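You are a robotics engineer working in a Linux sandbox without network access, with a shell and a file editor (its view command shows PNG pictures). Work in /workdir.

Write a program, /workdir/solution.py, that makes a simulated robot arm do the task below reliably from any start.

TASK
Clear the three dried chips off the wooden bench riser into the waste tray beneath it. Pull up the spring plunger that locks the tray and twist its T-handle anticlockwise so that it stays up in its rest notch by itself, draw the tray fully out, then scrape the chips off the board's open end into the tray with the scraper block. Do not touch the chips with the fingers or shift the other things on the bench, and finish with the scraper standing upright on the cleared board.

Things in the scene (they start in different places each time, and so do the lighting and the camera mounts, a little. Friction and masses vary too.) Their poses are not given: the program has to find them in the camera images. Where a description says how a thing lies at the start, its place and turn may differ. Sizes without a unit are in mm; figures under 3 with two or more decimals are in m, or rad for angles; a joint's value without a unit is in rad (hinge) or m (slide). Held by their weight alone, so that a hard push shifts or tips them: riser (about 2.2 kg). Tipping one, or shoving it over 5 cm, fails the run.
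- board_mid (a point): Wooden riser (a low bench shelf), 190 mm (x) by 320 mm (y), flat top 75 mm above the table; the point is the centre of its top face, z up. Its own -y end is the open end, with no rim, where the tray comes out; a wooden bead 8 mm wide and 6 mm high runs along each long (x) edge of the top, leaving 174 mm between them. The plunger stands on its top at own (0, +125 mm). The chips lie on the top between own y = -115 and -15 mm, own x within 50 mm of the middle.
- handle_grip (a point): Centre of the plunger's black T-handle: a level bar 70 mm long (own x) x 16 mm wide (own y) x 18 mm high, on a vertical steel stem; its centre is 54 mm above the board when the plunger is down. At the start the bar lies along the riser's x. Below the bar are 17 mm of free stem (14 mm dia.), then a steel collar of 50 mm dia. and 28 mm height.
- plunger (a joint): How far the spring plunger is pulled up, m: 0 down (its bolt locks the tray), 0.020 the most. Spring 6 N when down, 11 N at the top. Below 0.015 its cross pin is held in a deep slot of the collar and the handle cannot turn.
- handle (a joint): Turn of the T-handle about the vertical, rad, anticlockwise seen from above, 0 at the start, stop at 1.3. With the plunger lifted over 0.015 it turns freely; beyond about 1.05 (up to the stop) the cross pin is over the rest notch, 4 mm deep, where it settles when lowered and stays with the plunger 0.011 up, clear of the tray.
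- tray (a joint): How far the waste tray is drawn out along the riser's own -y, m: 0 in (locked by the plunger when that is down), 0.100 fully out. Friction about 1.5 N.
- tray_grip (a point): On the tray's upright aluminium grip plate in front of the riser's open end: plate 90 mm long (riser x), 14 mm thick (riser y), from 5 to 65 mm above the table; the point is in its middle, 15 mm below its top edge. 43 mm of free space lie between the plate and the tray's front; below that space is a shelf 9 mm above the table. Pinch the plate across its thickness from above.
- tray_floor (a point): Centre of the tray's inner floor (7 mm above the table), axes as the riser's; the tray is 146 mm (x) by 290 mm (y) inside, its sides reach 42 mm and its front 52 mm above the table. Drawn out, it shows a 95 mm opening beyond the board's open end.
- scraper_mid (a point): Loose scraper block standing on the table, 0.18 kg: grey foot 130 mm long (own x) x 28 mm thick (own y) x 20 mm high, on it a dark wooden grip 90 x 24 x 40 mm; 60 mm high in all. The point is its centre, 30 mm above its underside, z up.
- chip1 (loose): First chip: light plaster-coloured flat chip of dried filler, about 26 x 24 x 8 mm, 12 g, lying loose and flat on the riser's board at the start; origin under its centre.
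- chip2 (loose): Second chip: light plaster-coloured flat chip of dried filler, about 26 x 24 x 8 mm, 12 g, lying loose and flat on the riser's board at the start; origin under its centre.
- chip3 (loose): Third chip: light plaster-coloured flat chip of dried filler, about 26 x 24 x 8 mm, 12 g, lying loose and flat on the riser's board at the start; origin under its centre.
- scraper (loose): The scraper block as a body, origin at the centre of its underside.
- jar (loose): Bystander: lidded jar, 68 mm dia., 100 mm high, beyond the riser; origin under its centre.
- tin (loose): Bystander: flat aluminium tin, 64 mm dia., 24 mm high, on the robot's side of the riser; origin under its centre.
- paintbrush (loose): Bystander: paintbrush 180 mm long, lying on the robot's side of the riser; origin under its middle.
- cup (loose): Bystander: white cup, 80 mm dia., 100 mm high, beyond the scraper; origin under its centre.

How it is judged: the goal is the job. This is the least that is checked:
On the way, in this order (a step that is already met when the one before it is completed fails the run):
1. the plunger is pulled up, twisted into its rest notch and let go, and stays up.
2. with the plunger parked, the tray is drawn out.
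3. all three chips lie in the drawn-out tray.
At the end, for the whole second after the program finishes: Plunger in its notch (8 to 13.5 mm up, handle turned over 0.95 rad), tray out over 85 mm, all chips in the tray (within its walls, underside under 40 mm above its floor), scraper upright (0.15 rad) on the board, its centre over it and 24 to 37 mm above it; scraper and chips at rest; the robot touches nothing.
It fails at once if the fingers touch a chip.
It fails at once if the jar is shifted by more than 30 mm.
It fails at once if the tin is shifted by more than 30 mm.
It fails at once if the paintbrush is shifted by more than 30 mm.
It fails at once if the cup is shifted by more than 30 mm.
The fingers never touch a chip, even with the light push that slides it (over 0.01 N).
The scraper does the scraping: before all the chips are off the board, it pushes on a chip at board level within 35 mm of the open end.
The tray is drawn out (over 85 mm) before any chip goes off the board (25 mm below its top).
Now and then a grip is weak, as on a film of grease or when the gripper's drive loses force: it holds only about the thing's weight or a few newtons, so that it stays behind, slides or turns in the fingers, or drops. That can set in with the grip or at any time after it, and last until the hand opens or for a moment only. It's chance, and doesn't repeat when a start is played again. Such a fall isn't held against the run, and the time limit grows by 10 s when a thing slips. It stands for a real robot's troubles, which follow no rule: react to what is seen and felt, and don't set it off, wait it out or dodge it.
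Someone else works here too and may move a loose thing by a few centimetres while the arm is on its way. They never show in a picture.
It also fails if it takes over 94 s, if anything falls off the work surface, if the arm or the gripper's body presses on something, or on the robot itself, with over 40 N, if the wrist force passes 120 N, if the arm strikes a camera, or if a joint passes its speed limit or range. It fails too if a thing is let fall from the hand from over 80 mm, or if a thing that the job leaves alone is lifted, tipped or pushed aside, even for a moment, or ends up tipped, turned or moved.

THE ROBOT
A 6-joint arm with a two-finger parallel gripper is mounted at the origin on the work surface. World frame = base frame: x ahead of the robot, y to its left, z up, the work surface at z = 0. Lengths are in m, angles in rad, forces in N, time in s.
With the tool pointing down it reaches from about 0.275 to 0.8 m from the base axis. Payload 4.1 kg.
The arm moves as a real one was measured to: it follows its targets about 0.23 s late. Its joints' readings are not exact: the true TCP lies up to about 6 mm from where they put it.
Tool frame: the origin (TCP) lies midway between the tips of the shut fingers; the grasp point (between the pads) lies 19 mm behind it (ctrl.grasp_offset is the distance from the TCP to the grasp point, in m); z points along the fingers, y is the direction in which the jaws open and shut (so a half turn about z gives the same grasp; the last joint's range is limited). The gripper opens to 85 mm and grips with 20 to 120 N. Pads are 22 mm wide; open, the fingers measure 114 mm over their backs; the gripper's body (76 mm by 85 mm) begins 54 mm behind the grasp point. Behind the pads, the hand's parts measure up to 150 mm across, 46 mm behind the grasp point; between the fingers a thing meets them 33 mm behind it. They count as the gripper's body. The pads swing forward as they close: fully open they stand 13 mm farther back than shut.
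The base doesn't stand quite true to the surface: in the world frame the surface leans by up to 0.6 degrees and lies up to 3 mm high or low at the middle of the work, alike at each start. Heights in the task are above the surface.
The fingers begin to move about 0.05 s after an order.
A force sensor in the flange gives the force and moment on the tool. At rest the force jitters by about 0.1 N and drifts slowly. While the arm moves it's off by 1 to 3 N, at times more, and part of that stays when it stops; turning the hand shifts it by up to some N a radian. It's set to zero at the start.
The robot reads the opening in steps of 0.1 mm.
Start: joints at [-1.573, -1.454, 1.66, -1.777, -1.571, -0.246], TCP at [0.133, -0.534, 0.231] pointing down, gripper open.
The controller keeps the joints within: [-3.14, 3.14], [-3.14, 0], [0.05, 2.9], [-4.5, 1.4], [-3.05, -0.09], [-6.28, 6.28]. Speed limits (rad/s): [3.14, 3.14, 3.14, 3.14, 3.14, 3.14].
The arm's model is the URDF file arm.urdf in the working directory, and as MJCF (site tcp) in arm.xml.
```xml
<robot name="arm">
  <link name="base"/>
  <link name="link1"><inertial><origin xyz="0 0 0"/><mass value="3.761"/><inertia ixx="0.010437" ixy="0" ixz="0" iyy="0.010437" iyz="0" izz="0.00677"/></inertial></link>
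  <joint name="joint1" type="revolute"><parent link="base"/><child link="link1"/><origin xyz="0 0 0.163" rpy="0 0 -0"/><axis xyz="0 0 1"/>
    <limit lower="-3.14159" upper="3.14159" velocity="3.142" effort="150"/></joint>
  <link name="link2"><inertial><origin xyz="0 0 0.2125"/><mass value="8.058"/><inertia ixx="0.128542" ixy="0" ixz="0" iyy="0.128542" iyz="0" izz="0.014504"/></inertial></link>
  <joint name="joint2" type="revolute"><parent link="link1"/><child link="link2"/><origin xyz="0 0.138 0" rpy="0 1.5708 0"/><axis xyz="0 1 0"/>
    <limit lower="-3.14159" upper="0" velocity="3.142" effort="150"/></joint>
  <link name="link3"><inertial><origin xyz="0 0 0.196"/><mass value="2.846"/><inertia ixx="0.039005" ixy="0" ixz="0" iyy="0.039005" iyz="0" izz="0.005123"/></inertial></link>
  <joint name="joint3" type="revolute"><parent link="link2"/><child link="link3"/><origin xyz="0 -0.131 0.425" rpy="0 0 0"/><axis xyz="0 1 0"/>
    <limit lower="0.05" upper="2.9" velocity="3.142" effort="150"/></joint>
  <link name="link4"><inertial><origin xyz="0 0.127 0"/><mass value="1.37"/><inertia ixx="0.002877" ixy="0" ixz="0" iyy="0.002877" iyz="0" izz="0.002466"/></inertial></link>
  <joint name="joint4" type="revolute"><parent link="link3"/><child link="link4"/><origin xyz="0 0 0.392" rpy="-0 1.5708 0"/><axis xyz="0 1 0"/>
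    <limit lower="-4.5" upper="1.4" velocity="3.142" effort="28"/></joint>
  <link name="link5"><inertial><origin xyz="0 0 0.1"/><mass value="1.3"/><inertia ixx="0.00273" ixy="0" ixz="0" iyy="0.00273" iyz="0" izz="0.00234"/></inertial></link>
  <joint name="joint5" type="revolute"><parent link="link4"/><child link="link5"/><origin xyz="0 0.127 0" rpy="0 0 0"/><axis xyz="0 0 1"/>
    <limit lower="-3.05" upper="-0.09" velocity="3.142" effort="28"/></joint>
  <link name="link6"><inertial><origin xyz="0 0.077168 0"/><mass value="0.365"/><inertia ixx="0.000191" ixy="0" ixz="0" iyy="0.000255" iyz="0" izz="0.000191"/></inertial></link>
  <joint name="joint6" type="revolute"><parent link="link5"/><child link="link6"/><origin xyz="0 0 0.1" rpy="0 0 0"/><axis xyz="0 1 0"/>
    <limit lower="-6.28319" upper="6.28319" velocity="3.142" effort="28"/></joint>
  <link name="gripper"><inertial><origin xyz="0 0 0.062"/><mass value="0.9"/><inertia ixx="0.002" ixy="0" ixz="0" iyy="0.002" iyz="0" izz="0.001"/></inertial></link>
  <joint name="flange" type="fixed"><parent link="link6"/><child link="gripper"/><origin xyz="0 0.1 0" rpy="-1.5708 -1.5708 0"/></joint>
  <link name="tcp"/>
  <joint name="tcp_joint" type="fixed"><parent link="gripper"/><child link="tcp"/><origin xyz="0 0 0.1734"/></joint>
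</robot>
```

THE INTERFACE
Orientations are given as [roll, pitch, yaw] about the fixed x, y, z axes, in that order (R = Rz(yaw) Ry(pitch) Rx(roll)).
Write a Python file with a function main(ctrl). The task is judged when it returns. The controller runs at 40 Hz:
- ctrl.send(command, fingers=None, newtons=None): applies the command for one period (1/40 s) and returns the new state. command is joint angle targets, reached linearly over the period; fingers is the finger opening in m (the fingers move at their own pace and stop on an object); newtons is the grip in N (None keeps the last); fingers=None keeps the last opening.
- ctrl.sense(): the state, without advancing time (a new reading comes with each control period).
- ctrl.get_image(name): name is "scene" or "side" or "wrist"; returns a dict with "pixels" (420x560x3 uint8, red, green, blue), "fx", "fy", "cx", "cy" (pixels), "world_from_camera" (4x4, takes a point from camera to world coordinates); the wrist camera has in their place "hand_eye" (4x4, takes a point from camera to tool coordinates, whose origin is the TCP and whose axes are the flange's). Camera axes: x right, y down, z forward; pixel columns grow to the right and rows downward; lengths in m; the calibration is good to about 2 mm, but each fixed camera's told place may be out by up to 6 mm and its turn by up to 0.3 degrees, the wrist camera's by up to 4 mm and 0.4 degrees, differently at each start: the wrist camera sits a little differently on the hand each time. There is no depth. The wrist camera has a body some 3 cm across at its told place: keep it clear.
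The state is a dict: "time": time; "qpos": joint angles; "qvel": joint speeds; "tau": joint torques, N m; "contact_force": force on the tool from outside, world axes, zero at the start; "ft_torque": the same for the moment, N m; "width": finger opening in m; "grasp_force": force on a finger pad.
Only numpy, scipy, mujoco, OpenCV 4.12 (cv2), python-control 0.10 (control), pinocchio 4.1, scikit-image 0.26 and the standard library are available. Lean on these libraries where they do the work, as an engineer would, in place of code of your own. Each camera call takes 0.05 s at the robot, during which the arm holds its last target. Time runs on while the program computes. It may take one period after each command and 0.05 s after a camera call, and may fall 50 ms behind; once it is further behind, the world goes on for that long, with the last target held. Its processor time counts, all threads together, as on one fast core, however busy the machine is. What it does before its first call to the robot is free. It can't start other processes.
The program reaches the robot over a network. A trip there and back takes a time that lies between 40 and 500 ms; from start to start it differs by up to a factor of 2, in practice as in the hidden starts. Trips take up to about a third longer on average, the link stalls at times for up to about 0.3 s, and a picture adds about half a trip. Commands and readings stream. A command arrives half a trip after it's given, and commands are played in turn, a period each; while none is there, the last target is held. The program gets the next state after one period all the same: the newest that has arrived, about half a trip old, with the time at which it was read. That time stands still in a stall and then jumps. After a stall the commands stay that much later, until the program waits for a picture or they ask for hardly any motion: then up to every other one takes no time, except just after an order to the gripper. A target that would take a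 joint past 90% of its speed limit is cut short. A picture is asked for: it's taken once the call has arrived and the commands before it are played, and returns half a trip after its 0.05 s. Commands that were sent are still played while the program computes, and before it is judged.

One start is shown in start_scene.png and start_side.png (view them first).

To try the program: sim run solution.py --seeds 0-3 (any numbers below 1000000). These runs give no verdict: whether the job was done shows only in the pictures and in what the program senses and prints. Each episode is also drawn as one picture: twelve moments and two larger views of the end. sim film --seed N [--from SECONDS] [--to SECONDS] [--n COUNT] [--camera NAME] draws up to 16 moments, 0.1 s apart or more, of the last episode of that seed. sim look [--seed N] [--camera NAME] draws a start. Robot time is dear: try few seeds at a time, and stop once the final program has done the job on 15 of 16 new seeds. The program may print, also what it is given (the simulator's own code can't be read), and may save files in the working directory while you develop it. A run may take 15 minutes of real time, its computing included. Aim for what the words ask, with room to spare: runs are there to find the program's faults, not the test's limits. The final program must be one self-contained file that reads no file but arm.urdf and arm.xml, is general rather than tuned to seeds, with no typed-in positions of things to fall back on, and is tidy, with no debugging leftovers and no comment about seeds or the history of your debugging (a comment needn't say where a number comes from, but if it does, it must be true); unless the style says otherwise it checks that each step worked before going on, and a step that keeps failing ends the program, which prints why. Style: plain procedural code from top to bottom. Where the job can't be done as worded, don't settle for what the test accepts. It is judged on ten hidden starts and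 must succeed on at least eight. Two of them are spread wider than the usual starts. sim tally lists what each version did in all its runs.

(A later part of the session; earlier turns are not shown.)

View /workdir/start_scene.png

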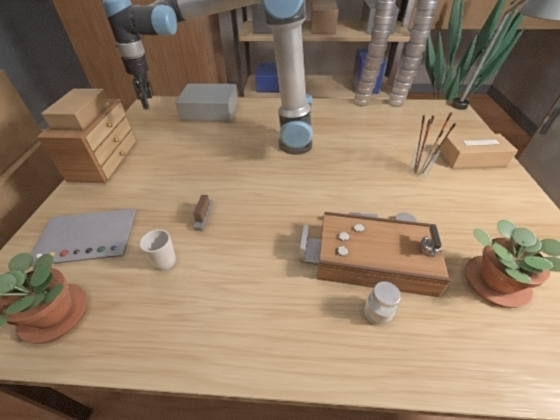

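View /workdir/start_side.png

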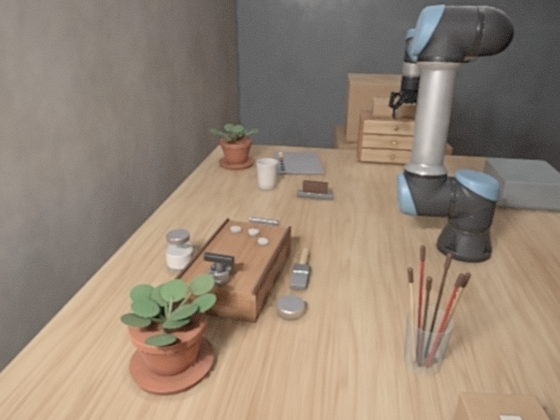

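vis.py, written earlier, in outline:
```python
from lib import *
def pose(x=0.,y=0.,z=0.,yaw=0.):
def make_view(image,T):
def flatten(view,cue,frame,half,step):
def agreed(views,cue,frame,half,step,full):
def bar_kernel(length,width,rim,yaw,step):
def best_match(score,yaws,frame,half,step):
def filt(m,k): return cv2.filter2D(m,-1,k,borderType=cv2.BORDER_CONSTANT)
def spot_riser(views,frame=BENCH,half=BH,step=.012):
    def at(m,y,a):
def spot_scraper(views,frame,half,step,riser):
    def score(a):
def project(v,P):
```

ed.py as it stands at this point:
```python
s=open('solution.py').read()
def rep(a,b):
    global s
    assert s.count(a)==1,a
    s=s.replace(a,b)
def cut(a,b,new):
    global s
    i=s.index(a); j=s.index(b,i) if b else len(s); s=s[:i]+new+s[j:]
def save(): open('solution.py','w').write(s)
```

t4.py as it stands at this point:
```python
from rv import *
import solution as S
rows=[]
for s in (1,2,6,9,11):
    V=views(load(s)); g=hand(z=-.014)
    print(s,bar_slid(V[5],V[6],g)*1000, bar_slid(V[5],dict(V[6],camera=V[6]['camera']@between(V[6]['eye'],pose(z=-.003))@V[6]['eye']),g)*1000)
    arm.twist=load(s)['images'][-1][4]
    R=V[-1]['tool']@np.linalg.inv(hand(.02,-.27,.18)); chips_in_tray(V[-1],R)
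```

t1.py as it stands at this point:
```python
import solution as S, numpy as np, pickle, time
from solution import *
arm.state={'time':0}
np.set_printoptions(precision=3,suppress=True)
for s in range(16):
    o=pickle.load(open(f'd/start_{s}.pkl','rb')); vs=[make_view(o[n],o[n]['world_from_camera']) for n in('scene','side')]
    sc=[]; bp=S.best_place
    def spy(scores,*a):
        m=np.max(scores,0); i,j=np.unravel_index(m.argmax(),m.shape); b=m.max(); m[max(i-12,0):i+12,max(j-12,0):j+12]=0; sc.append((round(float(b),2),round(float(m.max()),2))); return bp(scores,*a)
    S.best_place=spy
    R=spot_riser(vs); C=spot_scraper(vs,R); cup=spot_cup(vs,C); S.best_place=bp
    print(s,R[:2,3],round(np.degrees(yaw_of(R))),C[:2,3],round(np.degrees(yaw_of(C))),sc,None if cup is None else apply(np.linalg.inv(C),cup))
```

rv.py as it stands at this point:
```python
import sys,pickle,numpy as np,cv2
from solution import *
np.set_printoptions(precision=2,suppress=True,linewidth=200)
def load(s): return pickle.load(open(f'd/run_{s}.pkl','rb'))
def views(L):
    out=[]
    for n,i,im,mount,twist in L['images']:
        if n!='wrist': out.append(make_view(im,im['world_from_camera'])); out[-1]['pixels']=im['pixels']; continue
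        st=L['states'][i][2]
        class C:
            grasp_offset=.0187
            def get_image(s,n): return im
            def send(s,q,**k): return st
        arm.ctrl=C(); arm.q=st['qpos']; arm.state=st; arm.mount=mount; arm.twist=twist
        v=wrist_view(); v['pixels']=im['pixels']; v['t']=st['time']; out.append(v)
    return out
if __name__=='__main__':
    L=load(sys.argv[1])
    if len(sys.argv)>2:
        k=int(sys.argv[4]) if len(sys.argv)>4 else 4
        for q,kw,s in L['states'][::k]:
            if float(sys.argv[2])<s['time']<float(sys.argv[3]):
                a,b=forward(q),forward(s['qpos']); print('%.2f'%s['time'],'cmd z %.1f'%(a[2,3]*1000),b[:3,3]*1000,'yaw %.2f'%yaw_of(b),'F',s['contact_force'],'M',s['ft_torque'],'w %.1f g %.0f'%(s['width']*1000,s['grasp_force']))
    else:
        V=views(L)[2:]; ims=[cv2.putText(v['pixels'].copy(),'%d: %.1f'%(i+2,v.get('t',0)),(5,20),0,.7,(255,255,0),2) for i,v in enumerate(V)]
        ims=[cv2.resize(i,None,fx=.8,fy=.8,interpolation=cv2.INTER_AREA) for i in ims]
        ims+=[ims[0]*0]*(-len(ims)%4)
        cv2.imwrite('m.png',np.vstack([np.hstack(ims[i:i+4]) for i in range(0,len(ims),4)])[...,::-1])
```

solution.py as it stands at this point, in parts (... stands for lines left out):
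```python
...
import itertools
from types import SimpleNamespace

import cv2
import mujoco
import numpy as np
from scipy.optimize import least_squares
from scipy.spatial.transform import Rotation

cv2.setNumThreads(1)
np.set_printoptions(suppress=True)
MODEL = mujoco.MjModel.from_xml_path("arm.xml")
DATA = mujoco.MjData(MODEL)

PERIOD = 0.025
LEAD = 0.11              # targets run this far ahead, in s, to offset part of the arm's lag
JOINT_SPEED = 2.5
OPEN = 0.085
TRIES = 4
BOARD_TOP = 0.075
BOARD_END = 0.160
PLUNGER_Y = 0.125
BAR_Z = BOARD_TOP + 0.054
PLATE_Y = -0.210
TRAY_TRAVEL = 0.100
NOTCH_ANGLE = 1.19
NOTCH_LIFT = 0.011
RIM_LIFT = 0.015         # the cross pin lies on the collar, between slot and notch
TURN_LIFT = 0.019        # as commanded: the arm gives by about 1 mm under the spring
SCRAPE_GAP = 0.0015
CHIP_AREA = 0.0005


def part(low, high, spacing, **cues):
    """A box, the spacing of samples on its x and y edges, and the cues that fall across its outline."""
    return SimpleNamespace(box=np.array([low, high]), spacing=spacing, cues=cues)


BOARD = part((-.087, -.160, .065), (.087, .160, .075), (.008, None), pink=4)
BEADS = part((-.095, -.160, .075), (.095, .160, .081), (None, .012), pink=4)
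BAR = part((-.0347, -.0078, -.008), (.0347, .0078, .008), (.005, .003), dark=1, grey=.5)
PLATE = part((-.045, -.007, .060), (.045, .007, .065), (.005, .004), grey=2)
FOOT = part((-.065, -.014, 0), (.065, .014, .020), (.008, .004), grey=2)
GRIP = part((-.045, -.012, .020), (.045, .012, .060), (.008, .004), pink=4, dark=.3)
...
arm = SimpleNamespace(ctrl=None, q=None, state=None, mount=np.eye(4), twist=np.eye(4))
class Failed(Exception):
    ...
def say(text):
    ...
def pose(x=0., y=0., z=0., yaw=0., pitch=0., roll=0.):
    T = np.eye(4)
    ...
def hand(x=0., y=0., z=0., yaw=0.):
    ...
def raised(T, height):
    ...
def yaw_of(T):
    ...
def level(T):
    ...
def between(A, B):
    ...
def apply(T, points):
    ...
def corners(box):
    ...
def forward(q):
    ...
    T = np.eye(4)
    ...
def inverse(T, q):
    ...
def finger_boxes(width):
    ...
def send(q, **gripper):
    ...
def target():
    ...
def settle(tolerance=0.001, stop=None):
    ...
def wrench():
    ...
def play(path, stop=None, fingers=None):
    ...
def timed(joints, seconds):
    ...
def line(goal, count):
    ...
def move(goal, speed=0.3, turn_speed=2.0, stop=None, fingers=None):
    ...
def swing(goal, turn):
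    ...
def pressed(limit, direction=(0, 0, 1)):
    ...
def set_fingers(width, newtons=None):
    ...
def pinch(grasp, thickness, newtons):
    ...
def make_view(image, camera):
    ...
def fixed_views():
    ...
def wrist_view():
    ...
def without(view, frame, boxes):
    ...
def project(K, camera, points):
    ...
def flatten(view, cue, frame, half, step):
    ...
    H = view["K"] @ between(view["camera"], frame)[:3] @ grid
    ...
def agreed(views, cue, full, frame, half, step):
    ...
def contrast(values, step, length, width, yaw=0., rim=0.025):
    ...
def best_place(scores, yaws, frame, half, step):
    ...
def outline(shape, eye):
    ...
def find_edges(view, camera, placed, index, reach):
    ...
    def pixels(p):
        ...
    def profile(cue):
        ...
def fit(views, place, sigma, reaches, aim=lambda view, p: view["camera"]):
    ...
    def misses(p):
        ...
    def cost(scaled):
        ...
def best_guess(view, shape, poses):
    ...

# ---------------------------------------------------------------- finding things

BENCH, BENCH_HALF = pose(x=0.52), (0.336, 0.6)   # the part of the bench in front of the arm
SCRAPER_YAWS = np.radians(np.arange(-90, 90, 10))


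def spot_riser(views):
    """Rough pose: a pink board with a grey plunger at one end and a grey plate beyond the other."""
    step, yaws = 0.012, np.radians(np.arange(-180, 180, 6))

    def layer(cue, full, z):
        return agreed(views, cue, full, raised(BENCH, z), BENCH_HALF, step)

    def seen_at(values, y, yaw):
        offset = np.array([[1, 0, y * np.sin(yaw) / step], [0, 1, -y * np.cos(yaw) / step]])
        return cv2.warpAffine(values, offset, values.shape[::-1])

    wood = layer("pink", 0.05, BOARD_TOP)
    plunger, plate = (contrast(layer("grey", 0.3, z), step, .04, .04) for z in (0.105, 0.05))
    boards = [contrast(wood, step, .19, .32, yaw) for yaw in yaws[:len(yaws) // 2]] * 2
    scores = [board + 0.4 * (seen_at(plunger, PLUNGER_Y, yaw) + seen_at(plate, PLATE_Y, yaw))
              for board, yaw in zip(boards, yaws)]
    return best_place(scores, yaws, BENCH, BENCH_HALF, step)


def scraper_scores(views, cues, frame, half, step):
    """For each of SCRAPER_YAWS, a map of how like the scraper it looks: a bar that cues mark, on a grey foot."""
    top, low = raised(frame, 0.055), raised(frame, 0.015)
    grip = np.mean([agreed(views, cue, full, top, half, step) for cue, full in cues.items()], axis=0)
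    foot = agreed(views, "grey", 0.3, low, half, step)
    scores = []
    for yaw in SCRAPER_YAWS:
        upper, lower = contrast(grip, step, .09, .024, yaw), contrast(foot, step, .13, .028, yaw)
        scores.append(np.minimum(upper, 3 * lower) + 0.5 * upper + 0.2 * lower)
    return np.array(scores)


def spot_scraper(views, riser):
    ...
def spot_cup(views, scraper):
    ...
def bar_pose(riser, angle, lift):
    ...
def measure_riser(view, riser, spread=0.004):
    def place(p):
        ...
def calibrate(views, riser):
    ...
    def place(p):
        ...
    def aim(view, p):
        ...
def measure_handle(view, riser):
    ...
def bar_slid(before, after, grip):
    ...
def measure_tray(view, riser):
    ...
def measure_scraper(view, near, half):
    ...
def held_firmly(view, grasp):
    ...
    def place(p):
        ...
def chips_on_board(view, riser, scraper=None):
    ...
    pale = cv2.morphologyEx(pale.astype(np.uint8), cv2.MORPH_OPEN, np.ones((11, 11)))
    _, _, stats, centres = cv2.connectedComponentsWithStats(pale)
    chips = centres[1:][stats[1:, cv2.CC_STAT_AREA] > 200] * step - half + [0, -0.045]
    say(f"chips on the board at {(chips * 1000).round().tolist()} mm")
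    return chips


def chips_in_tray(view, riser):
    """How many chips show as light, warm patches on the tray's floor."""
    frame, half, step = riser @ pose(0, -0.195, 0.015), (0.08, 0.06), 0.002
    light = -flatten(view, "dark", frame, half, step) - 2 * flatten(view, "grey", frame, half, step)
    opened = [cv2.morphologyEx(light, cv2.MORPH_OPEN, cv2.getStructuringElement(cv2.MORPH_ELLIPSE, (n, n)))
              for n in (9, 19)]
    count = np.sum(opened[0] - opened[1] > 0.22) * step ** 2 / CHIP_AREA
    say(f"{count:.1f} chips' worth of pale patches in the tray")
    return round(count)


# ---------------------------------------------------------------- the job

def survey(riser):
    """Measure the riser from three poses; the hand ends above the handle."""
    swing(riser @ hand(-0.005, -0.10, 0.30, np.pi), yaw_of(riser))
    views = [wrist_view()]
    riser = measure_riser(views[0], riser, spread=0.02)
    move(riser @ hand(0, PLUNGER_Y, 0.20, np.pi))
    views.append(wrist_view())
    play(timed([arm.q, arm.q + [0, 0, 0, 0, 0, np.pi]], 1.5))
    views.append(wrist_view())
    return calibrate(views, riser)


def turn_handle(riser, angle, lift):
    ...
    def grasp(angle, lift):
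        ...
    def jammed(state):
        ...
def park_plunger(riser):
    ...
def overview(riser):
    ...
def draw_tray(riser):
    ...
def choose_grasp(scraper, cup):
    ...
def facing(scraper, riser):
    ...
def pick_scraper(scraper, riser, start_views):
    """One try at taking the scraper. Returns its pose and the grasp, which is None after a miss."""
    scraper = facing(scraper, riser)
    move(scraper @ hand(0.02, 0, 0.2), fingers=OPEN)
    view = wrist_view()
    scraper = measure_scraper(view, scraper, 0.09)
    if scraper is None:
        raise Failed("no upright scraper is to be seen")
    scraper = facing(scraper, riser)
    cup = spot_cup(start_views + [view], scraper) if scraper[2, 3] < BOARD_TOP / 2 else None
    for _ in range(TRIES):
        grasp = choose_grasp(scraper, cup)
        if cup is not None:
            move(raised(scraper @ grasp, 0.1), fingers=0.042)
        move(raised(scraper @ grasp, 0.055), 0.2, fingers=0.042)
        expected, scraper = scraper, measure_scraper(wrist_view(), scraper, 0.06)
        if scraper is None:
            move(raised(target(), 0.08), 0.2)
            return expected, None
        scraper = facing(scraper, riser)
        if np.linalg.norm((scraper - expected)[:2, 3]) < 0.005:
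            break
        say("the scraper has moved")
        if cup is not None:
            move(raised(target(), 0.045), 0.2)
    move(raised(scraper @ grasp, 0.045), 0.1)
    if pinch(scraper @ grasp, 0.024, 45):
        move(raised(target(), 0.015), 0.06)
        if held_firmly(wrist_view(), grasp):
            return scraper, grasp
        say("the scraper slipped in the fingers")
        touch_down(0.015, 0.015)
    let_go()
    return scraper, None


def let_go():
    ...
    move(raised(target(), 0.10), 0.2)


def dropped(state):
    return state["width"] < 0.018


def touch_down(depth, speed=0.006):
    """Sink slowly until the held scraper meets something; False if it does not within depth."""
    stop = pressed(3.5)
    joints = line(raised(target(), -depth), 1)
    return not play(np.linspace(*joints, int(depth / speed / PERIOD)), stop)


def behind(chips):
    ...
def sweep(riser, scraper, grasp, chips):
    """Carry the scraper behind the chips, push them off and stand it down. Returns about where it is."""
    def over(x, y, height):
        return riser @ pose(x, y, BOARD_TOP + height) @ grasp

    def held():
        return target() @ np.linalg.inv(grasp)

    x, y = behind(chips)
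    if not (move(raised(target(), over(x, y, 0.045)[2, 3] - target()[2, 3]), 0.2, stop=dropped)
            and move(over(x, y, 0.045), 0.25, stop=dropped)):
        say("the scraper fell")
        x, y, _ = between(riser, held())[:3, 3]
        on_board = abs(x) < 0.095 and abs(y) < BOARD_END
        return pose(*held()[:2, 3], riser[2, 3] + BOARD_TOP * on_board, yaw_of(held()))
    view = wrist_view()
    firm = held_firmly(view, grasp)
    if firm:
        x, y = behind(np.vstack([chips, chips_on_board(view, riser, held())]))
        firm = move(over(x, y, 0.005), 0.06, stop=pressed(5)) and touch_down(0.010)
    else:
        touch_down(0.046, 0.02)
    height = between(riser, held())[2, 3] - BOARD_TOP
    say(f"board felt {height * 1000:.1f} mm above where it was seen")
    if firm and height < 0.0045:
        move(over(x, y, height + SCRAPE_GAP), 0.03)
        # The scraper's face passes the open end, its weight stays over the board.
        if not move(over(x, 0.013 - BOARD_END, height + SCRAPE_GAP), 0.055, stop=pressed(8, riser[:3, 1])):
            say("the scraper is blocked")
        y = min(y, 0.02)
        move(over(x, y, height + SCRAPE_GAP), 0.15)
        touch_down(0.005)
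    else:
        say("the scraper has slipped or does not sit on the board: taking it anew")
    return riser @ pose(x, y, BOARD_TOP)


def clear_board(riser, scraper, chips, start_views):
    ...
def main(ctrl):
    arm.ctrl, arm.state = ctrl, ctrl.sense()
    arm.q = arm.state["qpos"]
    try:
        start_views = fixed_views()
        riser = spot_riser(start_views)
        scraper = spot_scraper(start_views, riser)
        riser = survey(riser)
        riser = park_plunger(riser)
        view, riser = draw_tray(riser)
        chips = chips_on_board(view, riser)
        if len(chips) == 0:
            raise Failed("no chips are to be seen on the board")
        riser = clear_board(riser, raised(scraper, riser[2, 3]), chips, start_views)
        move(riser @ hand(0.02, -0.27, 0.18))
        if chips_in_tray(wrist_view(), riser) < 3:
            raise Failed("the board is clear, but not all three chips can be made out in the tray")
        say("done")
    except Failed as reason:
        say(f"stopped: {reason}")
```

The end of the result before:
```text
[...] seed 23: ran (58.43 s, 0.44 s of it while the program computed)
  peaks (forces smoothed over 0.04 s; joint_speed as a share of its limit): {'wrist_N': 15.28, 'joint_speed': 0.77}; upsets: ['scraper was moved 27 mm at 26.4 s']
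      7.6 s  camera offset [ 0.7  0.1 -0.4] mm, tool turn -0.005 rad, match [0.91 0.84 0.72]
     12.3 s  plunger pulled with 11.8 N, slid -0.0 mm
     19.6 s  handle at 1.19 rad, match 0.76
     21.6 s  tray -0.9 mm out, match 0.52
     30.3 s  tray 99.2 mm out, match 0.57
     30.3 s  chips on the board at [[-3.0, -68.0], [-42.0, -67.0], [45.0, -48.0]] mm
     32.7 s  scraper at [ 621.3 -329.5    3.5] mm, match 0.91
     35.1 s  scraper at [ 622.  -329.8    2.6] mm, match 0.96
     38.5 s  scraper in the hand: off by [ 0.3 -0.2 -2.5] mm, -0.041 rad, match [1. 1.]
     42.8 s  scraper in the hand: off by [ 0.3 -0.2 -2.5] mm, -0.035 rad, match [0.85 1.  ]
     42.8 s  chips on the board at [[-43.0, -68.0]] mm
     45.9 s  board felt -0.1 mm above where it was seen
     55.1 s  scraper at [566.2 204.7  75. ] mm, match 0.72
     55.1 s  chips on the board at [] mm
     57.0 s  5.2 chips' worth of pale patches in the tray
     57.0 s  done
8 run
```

```bash
cd /workdir; cat > t5.py <<'E'
from rv import *
from vis import drawbox
V=views(load(16)); R=spot_riser(V[:2]); print(R[:3,3],yaw_of(R))
ims=[]
for v in V:
    im=v['pixels'].copy(); drawbox(im,dict(K=v['K'],cam=v['camera']),R,*BEADS.box); ims.append(im)
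r2=[np.repeat(np.clip((V[2]['pink']-np.median(V[2]['pink']))*700+100,0,255)[...,None],3,2).astype(np.uint8)]+[views(load(s))[-1]['pixels'] for s in (20,18)]
r3=[views(load(s))[-1]['pixels'] for s in (17,19,21)]
cv2.imwrite('m.png',np.vstack([np.hstack(ims),np.hstack(r2),np.hstack(r3)])[...,::-1])
E
python t5.py
```

View /workdir/m.png

```text
[0.57 0.04 0.  ] -2.5132741228718345
```

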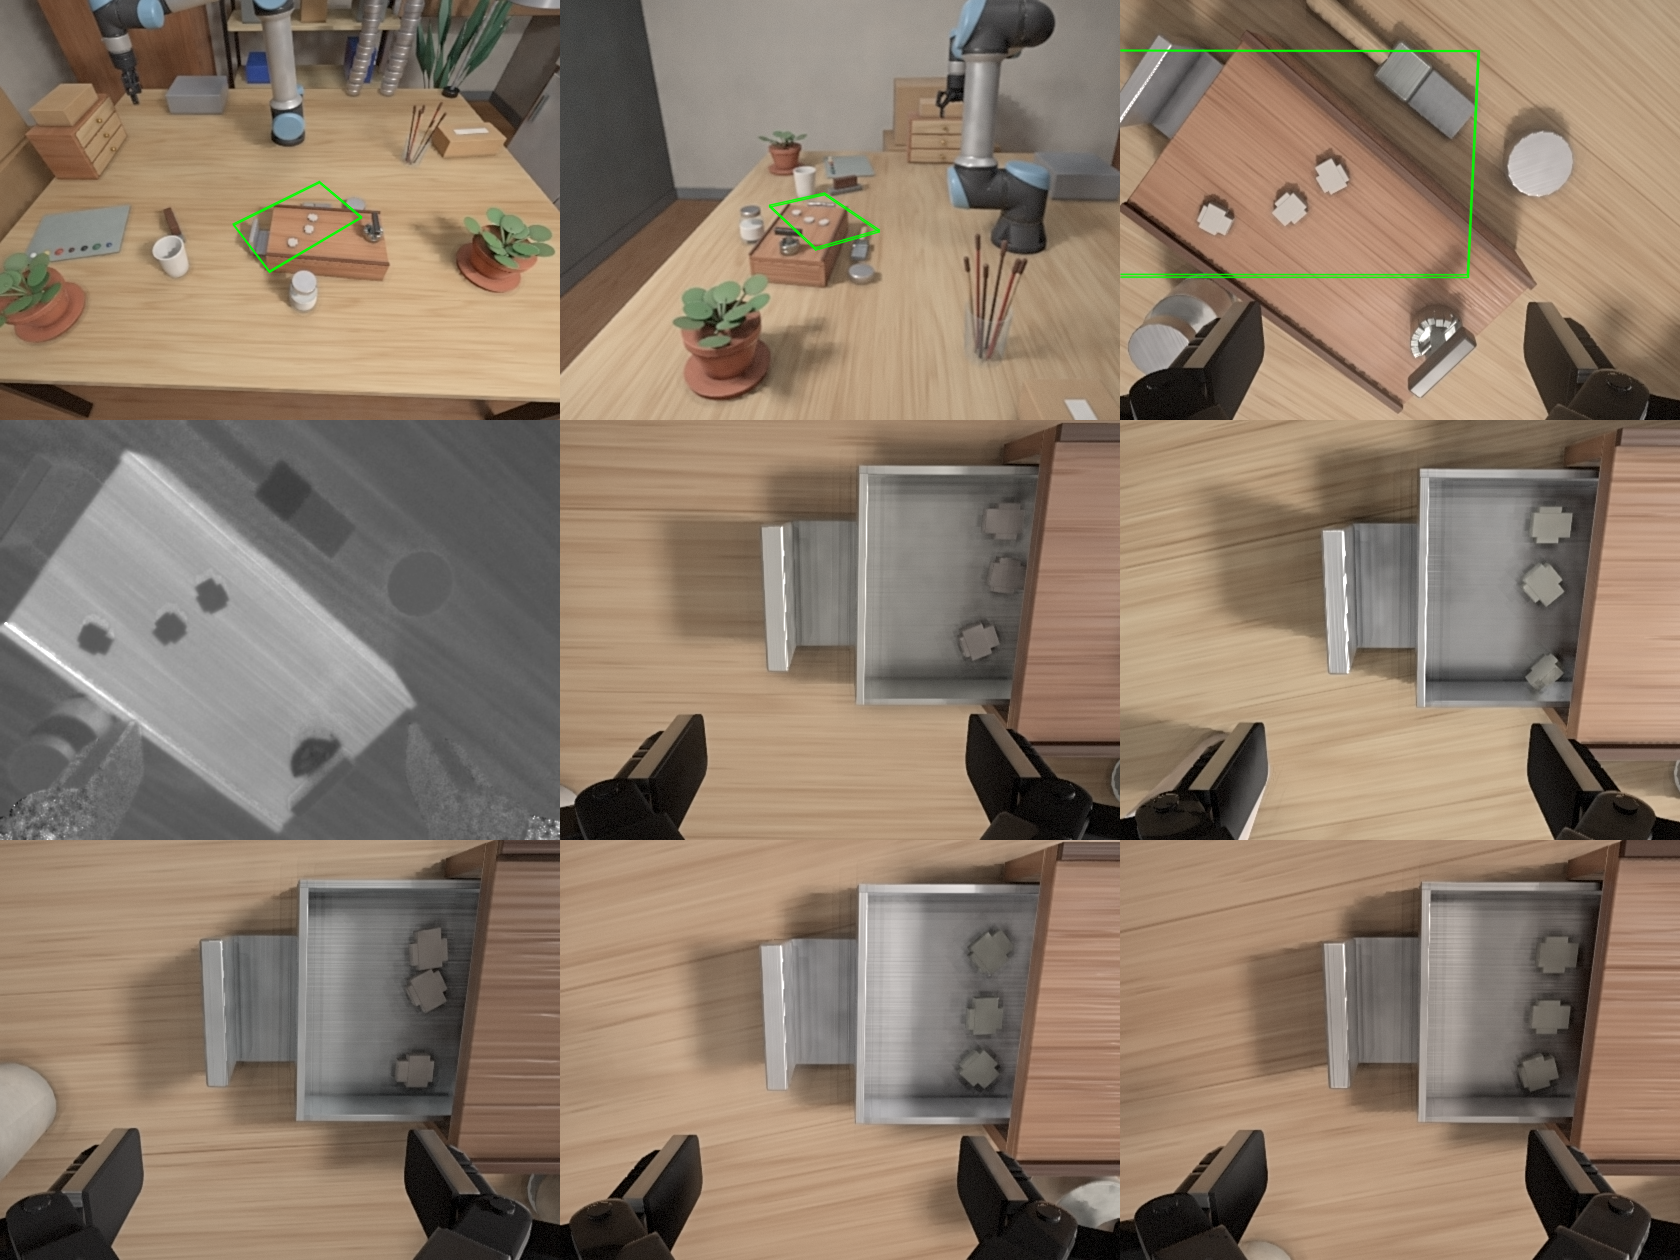

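```bash
cd /workdir; cat > t5.py <<'E'
from rv import *
rows=[]
for V in [views(load(s))[:2] for s in (16,9,6)]:
    r=[]
    for v in V:
        m=flatten(v,'pink',raised(BENCH,.075),BENCH_HALF,.004); se=flatten(v,'seen',raised(BENCH,.075),BENCH_HALF,.004)>.99
        r.append(np.clip((m-np.median(m[se]))*1200+100,0,255))
    r+=[agreed(V,'pink',.05,raised(BENCH,.075),BENCH_HALF,.004)*255]+[agreed(V,'grey',.3,raised(BENCH,z),BENCH_HALF,.004)*255 for z in (.105,.05)]
    rows.append(np.hstack(r))
A=np.vstack(rows); cols=[]
for s in (1,2,6,9,11,17,18,19,20,21,22,23):
    L=load(s); V=views(L); R=V[-1]['tool']@np.linalg.inv(hand(.02,-.27,.18)); F=R@pose(0,-.185,.015)
    m=[flatten(V[-1],c,F,(.075,.04),.001) for c in ('dark','grey','pink')]
    cols.append(np.hstack([np.clip((a-np.median(a))*k+128,0,255) for a,k in zip(m,(-200,-1000,1500))])[:75])
B=np.vstack(cols); B=np.vstack([B,np.zeros((len(A)-len(B),B.shape[1]))])
cv2.imwrite('m.png',cv2.resize(np.hstack([A,B]).astype(np.uint8),None,fx=1.4,fy=1.4))
E
python t5.py
```

View /workdir/m.png

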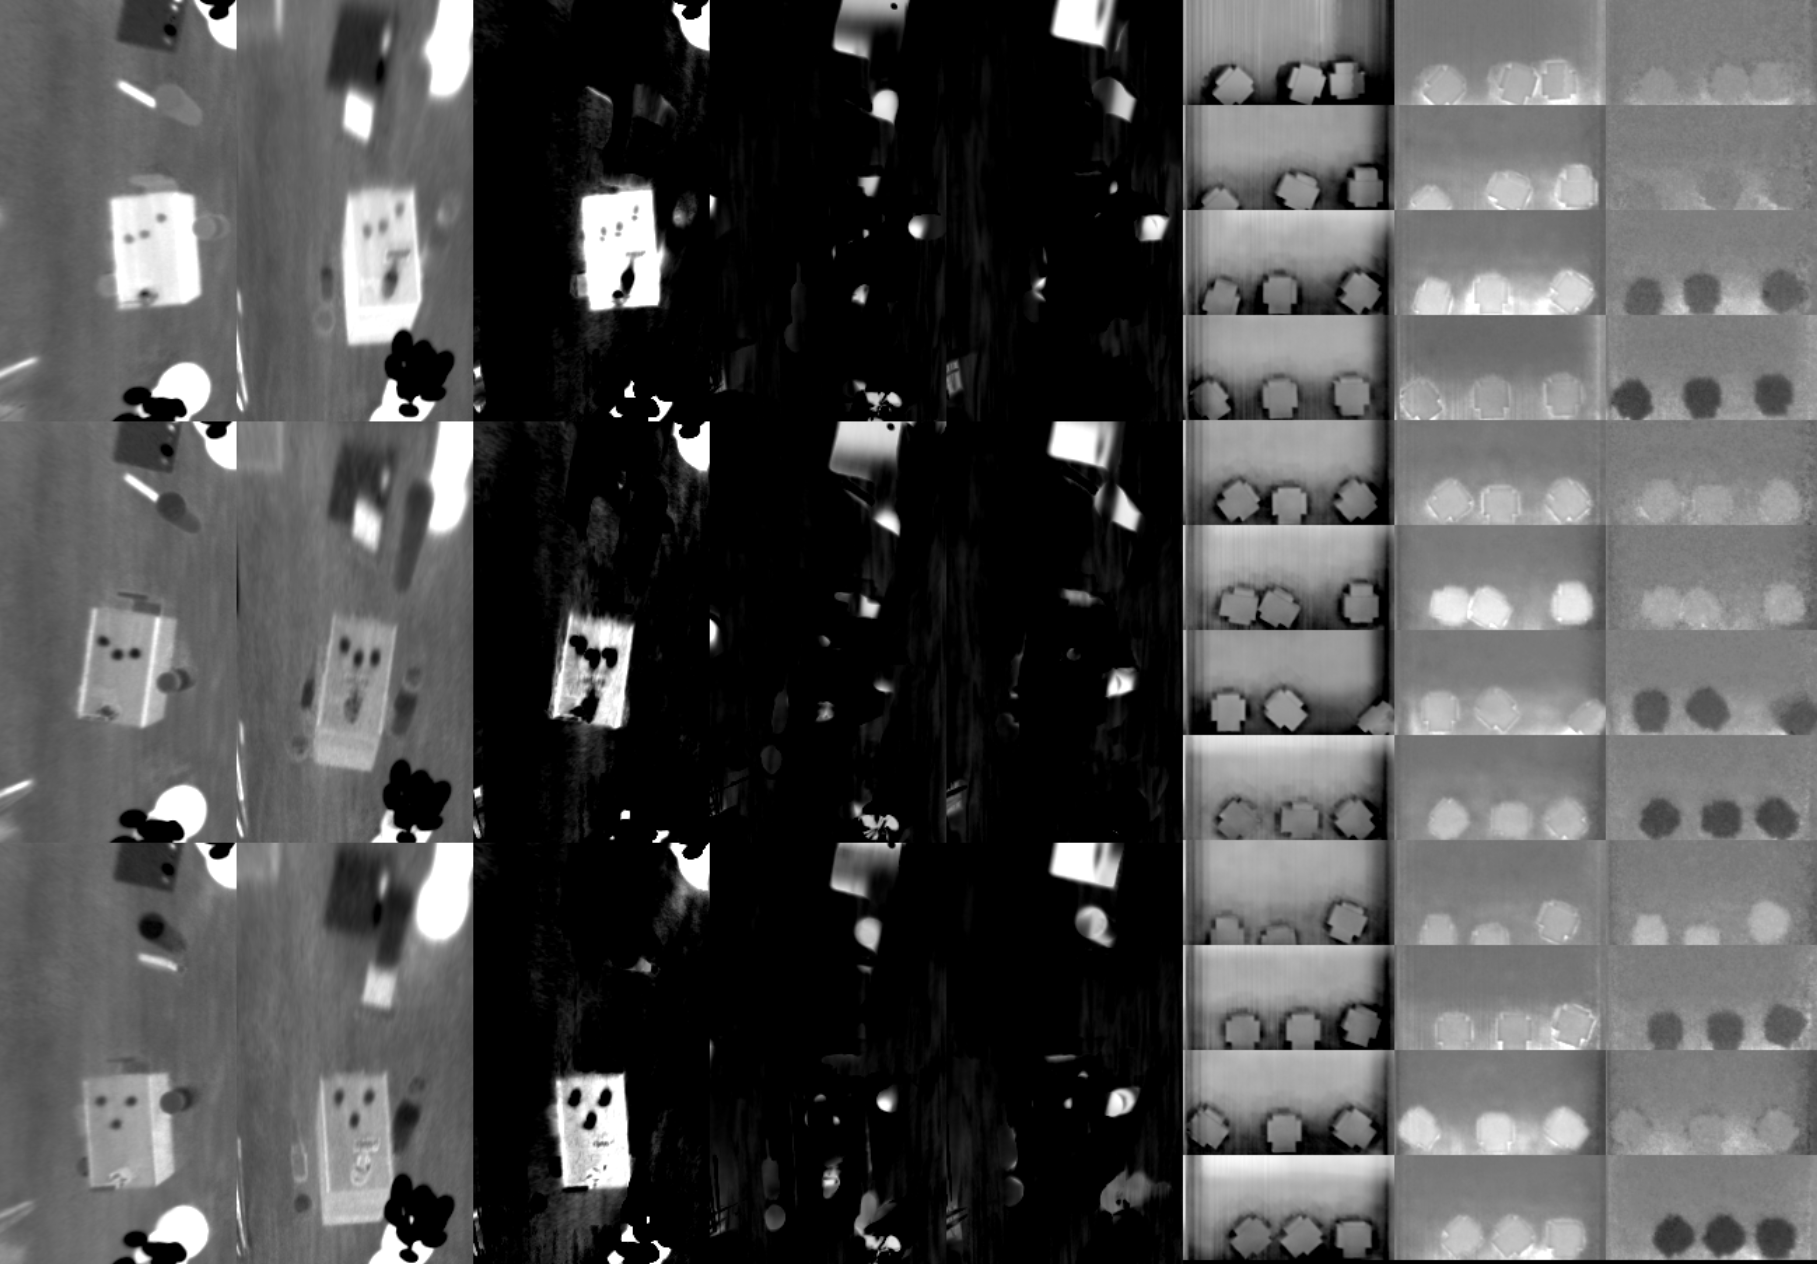

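```bash
cd /workdir; cat > t5.py <<'E'
from rv import *
V=views(load(16))[:2]
w=agreed(V,'pink',.05,raised(BENCH,.075),BENCH_HALF,.012)
for y in (-180,-174,-144,-6): 
    c=contrast(w,.012,.19,.32,np.radians(y)); print(y,c.max(),np.unravel_index(c.argmax(),c.shape))
for z in (.105,.05):
    g=agreed(V,'grey',.3,raised(BENCH,z),BENCH_HALF,.012); c=contrast(g,.012,.04,.04); print(c.max(),c.min())
import solution as S
bp=S.best_place
def spy(s,*a): print(np.max(s,axis=(1,2))); return bp(s,*a)
S.best_place=spy; print(spot_riser(V))
E
python t5.py
```

```text
-180 0.44330493 (np.int64(60), np.int64(35))
-174 0.43388134 (np.int64(60), np.int64(34))
-144 0.43494853 (np.int64(55), np.int64(33))
-6 0.45720676 (np.int64(60), np.int64(35))
0.6105548 -0.2011842
0.5288996 -0.2657793
[0.5  0.49 0.53 0.55 0.59 0.63 0.66 0.5  0.49 0.43 0.41 0.46 0.44 0.48 0.49 0.56 0.55 0.56 0.55 0.48 0.43 0.42 0.42 0.42 0.42 0.46 0.49 0.54 0.58 0.61 0.61 0.57 0.52 0.49 0.47 0.49 0.43 0.53 0.58
 0.58 0.56 0.54 0.53 0.51 0.55 0.58 0.55 0.53 0.5  0.45 0.4  0.42 0.42 0.42 0.42 0.43 0.42 0.42 0.44 0.47]
[[-0.81  0.59  0.    0.57]
 [-0.59 -0.81  0.    0.04]
 [ 0.    0.    1.    0.  ]
 [ 0.    0.    0.    1.  ]]
```

```bash
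cd /workdir; cat > t5.py <<'E'
from rv import *
V=views(load(16))[:2]
w=agreed(V,'pink',.05,raised(BENCH,.075),BENCH_HALF,.012)
print(w[44:78:2,22:46].round(1))
w2=agreed(V,'pink',.05,raised(BENCH,.075),BENCH_HALF,.004); print(w2[132:234:6,66:138:3].round(1))
print(contrast(w2,.004,.19,.32,0).max(), contrast(w,.012,.19,.32,0).max(),w.dtype)
E
python t5.py
```

```text
[[0.  0.  0.  0.1 0.1 0.2 0.2 0.2 0.2 0.3 0.3 0.5 0.5 0.6 0.6 0.6 0.4 0.4 0.4 0.5 0.4 0.  0.  0. ]
 [0.  0.  0.1 0.1 0.2 0.3 0.4 0.5 0.5 0.6 0.6 0.5 0.8 1.  1.  1.  1.  1.  1.  1.  1.  0.2 0.  0. ]
 [0.  0.  0.1 0.2 1.  1.  1.  1.  1.  1.  1.  1.  1.  1.  1.  1.  1.  1.  1.  1.  1.  0.2 0.  0. ]
 [0.  0.  0.1 0.3 1.  1.  1.  1.  1.  1.  1.  1.  1.  1.  1.  1.  0.9 0.7 1.  1.  1.  0.3 0.  0. ]
 [0.1 0.1 0.1 0.3 0.9 1.  1.  1.  1.  1.  1.  1.  1.  1.  1.  1.  0.6 1.  1.  1.  1.  0.6 0.  0. ]
 [0.  0.  0.1 0.3 1.  1.  1.  1.  1.  0.7 1.  1.  0.7 0.6 1.  1.  1.  1.  1.  1.  1.  0.7 0.  0. ]
 [0.  0.  0.1 0.3 0.4 1.  1.  1.  1.  0.9 1.  1.  0.7 1.  1.  1.  1.  1.  1.  1.  1.  1.  0.1 0.2]
 [0.  0.1 0.2 0.4 0.7 1.  1.  1.  1.  1.  1.  1.  1.  1.  1.  1.  1.  1.  1.  1.  1.  1.  0.3 0.5]
 [0.  0.1 0.2 0.3 0.7 1.  1.  1.  1.  1.  1.  1.  1.  1.  1.  0.8 0.7 0.7 0.6 1.  1.  1.  0.9 0.8]
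 [0.  0.  0.1 0.2 0.4 1.  1.  1.  1.  1.  1.  1.  1.  1.  1.  0.9 0.7 1.  1.  1.  1.  1.  1.  0.6]
 [0.  0.  0.1 0.1 0.3 1.  1.  1.  1.  1.  1.  1.  1.  1.  0.8 0.  0.6 1.  1.  1.  1.  1.  1.  0.3]
 [0.  0.  0.3 0.6 0.6 1.  1.  1.  1.  1.  1.  1.  1.  0.5 0.  0.  0.  1.  1.  1.  1.  1.  1.  0.1]
 [0.  0.2 0.1 0.6 0.5 0.9 1.  1.  1.  1.  1.  1.  1.  0.6 0.  0.  1.  1.  1.  1.  1.  1.  0.9 0.1]
 [0.  0.  0.2 0.6 0.7 0.9 1.  1.  1.  1.  1.  0.5 0.  0.  0.3 0.8 1.  1.  1.  1.  1.  1.  1.  0.1]
 [0.  0.  0.  0.1 0.1 0.4 1.  1.  1.  1.  1.  1.  0.4 0.5 0.9 1.  1.  1.  1.  1.  1.  1.  0.5 0.1]
 [0.  0.  0.  0.  0.1 0.2 0.4 0.5 0.4 0.3 0.2 0.1 0.  0.  0.  0.  0.  0.  0.  0.  0.1 0.  0.  0. ]
 [0.  0.  0.  0.  0.1 0.1 0.1 0.1 0.1 0.1 0.1 0.1 0.  0.  0.  0.  0.  0.  0.  0.  0.1 0.  0.  0. ]]
[[0.  0.  0.  0.1 0.1 0.2 0.2 0.2 0.2 0.3 0.3 0.5 0.5 0.6 0.6 0.6 0.4 0.4 0.4 0.5 0.4 0.  0.  0. ]
 [0.  0.  0.1 0.1 0.2 0.3 0.4 0.5 0.5 0.6 0.6 0.5 0.8 1.  1.  1.  1.  1.  1.  1.  1.  0.2 0.  0. ]
 [0.  0.  0.1 0.2 1.  1.  1.  1.  1.  1.  1.  1.  1.  1.  1.  1.  1.  1.  1.  1.  1.  0.2 0.  0. ]
 [0.  0.  0.1 0.3 1.  1.  1.  1.  1.  1.  1.  1.  1.  1.  1.  1.  0.9 0.7 1.  1.  1.  0.3 0.  0. ]
 [0.1 0.1 0.1 0.3 0.9 1.  1.  1.  1.  1.  1.  1.  1.  1.  1.  1.  0.6 1.  1.  1.  1.  0.6 0.  0. ]
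 [0.  0.  0.1 0.3 1.  1.  1.  1.  1.  0.7 1.  1.  0.7 0.6 1.  1.  1.  1.  1.  1.  1.  0.7 0.  0. ]
 [0.  0.  0.1 0.3 0.4 1.  1.  1.  1.  0.9 1.  1.  0.7 1.  1.  1.  1.  1.  1.  1.  1.  1.  0.1 0.2]
 [0.  0.1 0.2 0.4 0.7 1.  1.  1.  1.  1.  1.  1.  1.  1.  1.  1.  1.  1.  1.  1.  1.  1.  0.3 0.5]
 [0.  0.1 0.2 0.3 0.7 1.  1.  1.  1.  1.  1.  1.  1.  1.  1.  0.8 0.7 0.7 0.6 1.  1.  1.  0.9 0.8]
 [0.  0.  0.1 0.2 0.4 1.  1.  1.  1.  1.  1.  1.  1.  1.  1.  0.9 0.7 1.  1.  1.  1.  1.  1.  0.6]
 [0.  0.  0.1 0.1 0.3 1.  1.  1.  1.  1.  1.  1.  1.  1.  0.8 0.  0.6 1.  1.  1.  1.  1.  1.  0.3]
 [0.  0.  0.3 0.6 0.6 1.  1.  1.  1.  1.  1.  1.  1.  0.5 0.  0.  0.  1.  1.  1.  1.  1.  1.  0.1]
 [0.  0.2 0.1 0.6 0.5 0.9 1.  1.  1.  1.  1.  1.  1.  0.6 0.  0.  1.  1.  1.  1.  1.  1.  0.9 0.1]
 [0.  0.  0.2 0.6 0.7 0.9 1.  1.  1.  1.  1.  0.5 0.  0.  0.3 0.8 1.  1.  1.  1.  1.  1.  1.  0.1]
 [0.  0.  0.  0.1 0.1 0.4 1.  1.  1.  1.  1.  1.  0.4 0.5 0.9 1.  1.  1.  1.  1.  1.  1.  0.5 0.1]
 [0.  0.  0.  0.  0.1 0.2 0.4 0.5 0.4 0.3 0.2 0.1 0.  0.  0.  0.  0.  0.  0.  0.  0.1 0.  0.  0. ]
 [0.  0.  0.  0.  0.1 0.1 0.1 0.1 0.1 0.1 0.1 0.1 0.  0.  0.  0.  0.  0.  0.  0.  0.1 0.  0.  0. ]]
0.46075022 0.44330493 float32
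```

```bash
cd /workdir; python - <<'E'
from ed import *
cut("def spot_riser","def scraper_scores",'''def spot_riser(views):
    """Rough pose: a pink board with a dark plunger at one end and a grey plate beyond the other."""
    step, yaws = 0.012, np.radians(np.arange(-90, 90, 6))
    # How much pinker than the bench the board looks depends on the light.
    woods = [agreed(views, "pink", full, raised(BENCH, BOARD_TOP), BENCH_HALF, step) for full in (0.04, 0.1)]
    scores = np.max([[contrast(wood, step, .19, .32, yaw) for yaw in yaws] for wood in woods], axis=0)
    board = best_place(scores, yaws, BENCH, BENCH_HALF, step)

    def evidence(riser):
        return (agreed_mean("dark", riser @ pose(0, PLUNGER_Y, BAR_Z)) + agreed_mean("grey", riser @ pose(0, PLATE_Y, 0.05)))

    def agreed_mean(cue, frame):
        return sum(flatten(view, cue, frame, (0.028, 0.012), 0.004).mean() for view in views)

    return max((board, board @ pose(yaw=np.pi)), key=evidence)


''')
rep('''    def evidence(riser):
        return (agreed_mean("dark", riser @ pose(0, PLUNGER_Y, BAR_Z)) + agreed_mean("grey", riser @ pose(0, PLATE_Y, 0.05)))

    def agreed_mean(cue, frame):
        return sum(flatten(view, cue, frame, (0.028, 0.012), 0.004).mean() for view in views)
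''','''    def evidence(riser):
        return sum(flatten(view, cue, riser @ pose(0, y, z), (0.028, 0.012), 0.004).mean()
                   for view in views[:2] for cue, y, z in (("dark", PLUNGER_Y, BAR_Z), ("grey", PLATE_Y, 0.05)))
''')
cut("def survey","    move(riser @ hand(0, PLUNGER_Y, 0.20, np.pi))",'''def survey(start_views):
    """Find the riser and measure it from three poses; the hand ends above the handle."""
    views = []
    for attempt in range(2):
        riser = spot_riser(start_views + views)
        swing(riser @ hand(-0.005, -0.10, 0.30, np.pi), yaw_of(riser))
        views = [wrist_view()]
        try:
            riser = measure_riser(views[0], riser, spread=0.02)
            break
        except Failed:
            if attempt == 1:
                raise
''')
rep('''        riser = spot_riser(start_views)
        scraper = spot_scraper(start_views, riser)
        riser = survey(riser)
''','''        riser = survey(start_views)
        scraper = spot_scraper(start_views, riser)
''')
cut("def chips_in_tray","\n\n\n# ---",'''def chips_in_tray(view, riser):
    """How many chips show on the tray's floor: lighter than the shadow around them, warmer than the tray."""
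    frame, half, step = riser @ pose(0, -0.195, 0.015), (0.09, 0.07), 0.001
    light, warm = (-flatten(view, cue, frame, half, step) for cue in ("dark", "grey"))
    dimmest = cv2.erode(cv2.GaussianBlur(light, (0, 0), 1), np.ones((5, 5)))
    inside = cv2.erode(light, np.ones((11, 11)))
    ring = np.zeros((37, 37), np.float32)
    cv2.circle(ring, (18, 18), 16, 1)
    score = cv2.GaussianBlur(inside - cv2.filter2D(dimmest, -1, ring / ring.sum()), (0, 0), 2)
    score *= cv2.erode(warm, np.ones((7, 7))) > np.median(warm[25:60, 30:150]) + 0.02
    peaks = peak_local_max(score, min_distance=18, threshold_abs=0.12, exclude_border=20, p_norm=2)
    say(f"{len(peaks)} chips in the tray {score[tuple(peaks.T)]}")
    return len(peaks)''')
rep("CHIP_AREA = 0.0005\n","")
rep("import Rotation\n","import Rotation\nfrom skimage.feature import peak_local_max\n")
cut("        firm = move(over(x, y, 0.005)","        move(over(x, y, height + SCRAPE_GAP), 0.03)",'''        if not move(over(x, y, 0.007), 0.06, stop=pressed(5)):
            move(raised(target(), 0.003))
        firm = touch_down(0.013)
    else:
        touch_down(0.046, 0.02)
    if firm:
        height = between(riser, held())[2, 3] - BOARD_TOP
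        say(f"board felt {height * 1000:.1f} mm above where it was seen")
''')
rep("the scraper has slipped or does not sit on the board: taking it anew","the scraper slipped in the fingers")
rep("speed=0.006","speed=0.007")
save()
E
cat > t1.py <<'E'
from rv import *
import solution as S, glob, os
arm.state={'time':0}
np.set_printoptions(precision=3,suppress=True)
sets=[]
for s in range(16):
    o=pickle.load(open(f'd/start_{s}.pkl','rb')); sets.append((s,[make_view(o[n],o[n]['world_from_camera']) for n in('scene','side')]))
for s in range(16,200):
    if os.path.exists(f'd/run_{s}.pkl'): sets.append((s,[make_view(i[2],i[2]['world_from_camera']) for i in load(s)['images'][:2]]))
for s,vs in sets:
    sc=[]; bp=S.best_place
    def spy(scores,*a):
        m=np.max(scores,0); i,j=np.unravel_index(m.argmax(),m.shape); b=m.max(); m[max(i-12,0):i+12,max(j-12,0):j+12]=0; sc.append((round(float(b),2),round(float(m.max()),2))); return bp(scores,*a)
    S.best_place=spy
    R=spot_riser(vs); C=spot_scraper(vs,R); S.best_place=bp
    ev=[sum(flatten(view, cue, r @ pose(0, y, z), (0.028, 0.012), 0.004).mean() for view in vs for cue, y, z in (("dark", PLUNGER_Y, BAR_Z), ("grey", PLATE_Y, 0.05))) for r in (R,R@pose(yaw=np.pi))]
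    print(s,R[:2,3],round(np.degrees(yaw_of(R))),C[:2,3],round(np.degrees(yaw_of(C))),sc,round(ev[0]-ev[1],2))
V=views(load(16)); print(spot_riser(V)[:2,3])
E
python t1.py; cat > t4.py <<'E'
from rv import *
for s in (1,2,6,9,11,17,18,19,20,21,22,23):
    V=views(load(s)); R=V[-1]['tool']@np.linalg.inv(hand(.02,-.27,.18)); chips_in_tray(V[-1],R)
E
python t4.py
```

```text
0 [0.532 0.156] -12 [ 0.528 -0.36 ] 10 [(0.55, 0.26), (0.76, 0.25)] 1.38
1 [0.508 0.276] 12 [ 0.464 -0.296] 0 [(0.69, 0.29), (0.98, 0.33)] 2.65
2 [0.556 0.18 ] -12 [ 0.496 -0.4  ] -40 [(0.55, 0.21), (0.9, 0.24)] 1.7
3 [0.616 0.156] 0 [ 0.528 -0.376] -10 [(0.64, 0.27), (0.88, 0.25)] 1.41
4 [0.532 0.192] -12 [ 0.416 -0.368] -30 [(0.54, 0.28), (0.82, 0.23)] 1.32
5 [0.628 0.168] -6 [ 0.384 -0.4  ] -10 [(0.65, 0.3), (0.92, 0.34)] 1.22
6 [0.52  0.216] -6 [ 0.608 -0.272] 10 [(0.6, 0.31), (0.91, 0.29)] 1.11
7 [0.496 0.132] -6 [ 0.48 -0.24] 30 [(0.53, 0.29), (0.73, 0.22)] 1.02
8 [0.448 0.3  ] 6 [ 0.512 -0.304] -10 [(0.66, 0.39), (0.92, 0.24)] 1.09
9 [0.52  0.108] 12 [ 0.576 -0.416] 40 [(0.47, 0.22), (0.42, 0.22)] 1.49
10 [0.508 0.12 ] -12 [ 0.504 -0.4  ] 30 [(0.66, 0.31), (0.75, 0.28)] 0.98
11 [0.484 0.036] -12 [ 0.424 -0.328] 0 [(0.52, 0.24), (0.79, 0.22)] 1.11
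12 [0.544 0.144] -156 [ 0.392 -0.304] 0 [(0.51, 0.27), (0.64, 0.28)] 0.07
13 [0.604 0.216] -6 [ 0.456 -0.344] -50 [(0.55, 0.19), (0.78, 0.26)] 1.41
14 [0.652 0.06 ] 12 [ 0.424 -0.272] 20 [(0.6, 0.28), (0.8, 0.26)] 1.35
15 [0.544 0.18 ] -12 [ 0.464 -0.256] 10 [(0.58, 0.24), (1.0, 0.34)] 1.56
16 [0.604 0.108] -6 [ 0.544 -0.352] 20 [(0.54, 0.23), (0.61, 0.31)] 1.25
17 [0.628 0.12 ] -6 [ 0.384 -0.4  ] 0 [(0.66, 0.27), (0.89, 0.3)] 1.37
18 [0.616 0.084] -12 [ 0.448 -0.368] 10 [(0.53, 0.31), (0.87, 0.3)] 1.16
19 [0.46  0.276] -6 [ 0.488 -0.336] -10 [(0.52, 0.26), (0.95, 0.25)] 1.21
20 [0.496 0.144] 0 [ 0.512 -0.336] 20 [(0.65, 0.3), (1.04, 0.26)] 1.25
21 [0.52  0.048] -12 [ 0.592 -0.272] -10 [(0.59, 0.27), (0.74, 0.25)] 1.26
22 [0.592 0.012] 6 [ 0.504 -0.32 ] 10 [(0.64, 0.26), (0.73, 0.3)] 1.19
23 [0.568 0.204] -12 [ 0.608 -0.336] 0 [(0.56, 0.29), (0.93, 0.25)] 1.42
[0.592 0.108]
 59.6 s  3 chips in the tray [0.69 0.59 0.51]
 64.7 s  3 chips in the tray [0.58 0.54 0.41]
 73.1 s  3 chips in the tray [0.6  0.52 0.42]
 57.6 s  3 chips in the tray [0.4  0.37 0.37]
 55.8 s  4 chips in the tray [0.58 0.47 0.44 0.22]
 58.1 s  3 chips in the tray [0.52 0.44 0.36]
 57.0 s  3 chips in the tray [0.56 0.54 0.45]
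 57.9 s  3 chips in the tray [0.48 0.2  0.15]
 55.8 s  2 chips in the tray [0.39 0.17]
 56.2 s  3 chips in the tray [0.63 0.57 0.45]
 54.9 s  3 chips in the tray [0.49 0.44 0.33]
 57.0 s  3 chips in the tray [0.51 0.44 0.31]
```

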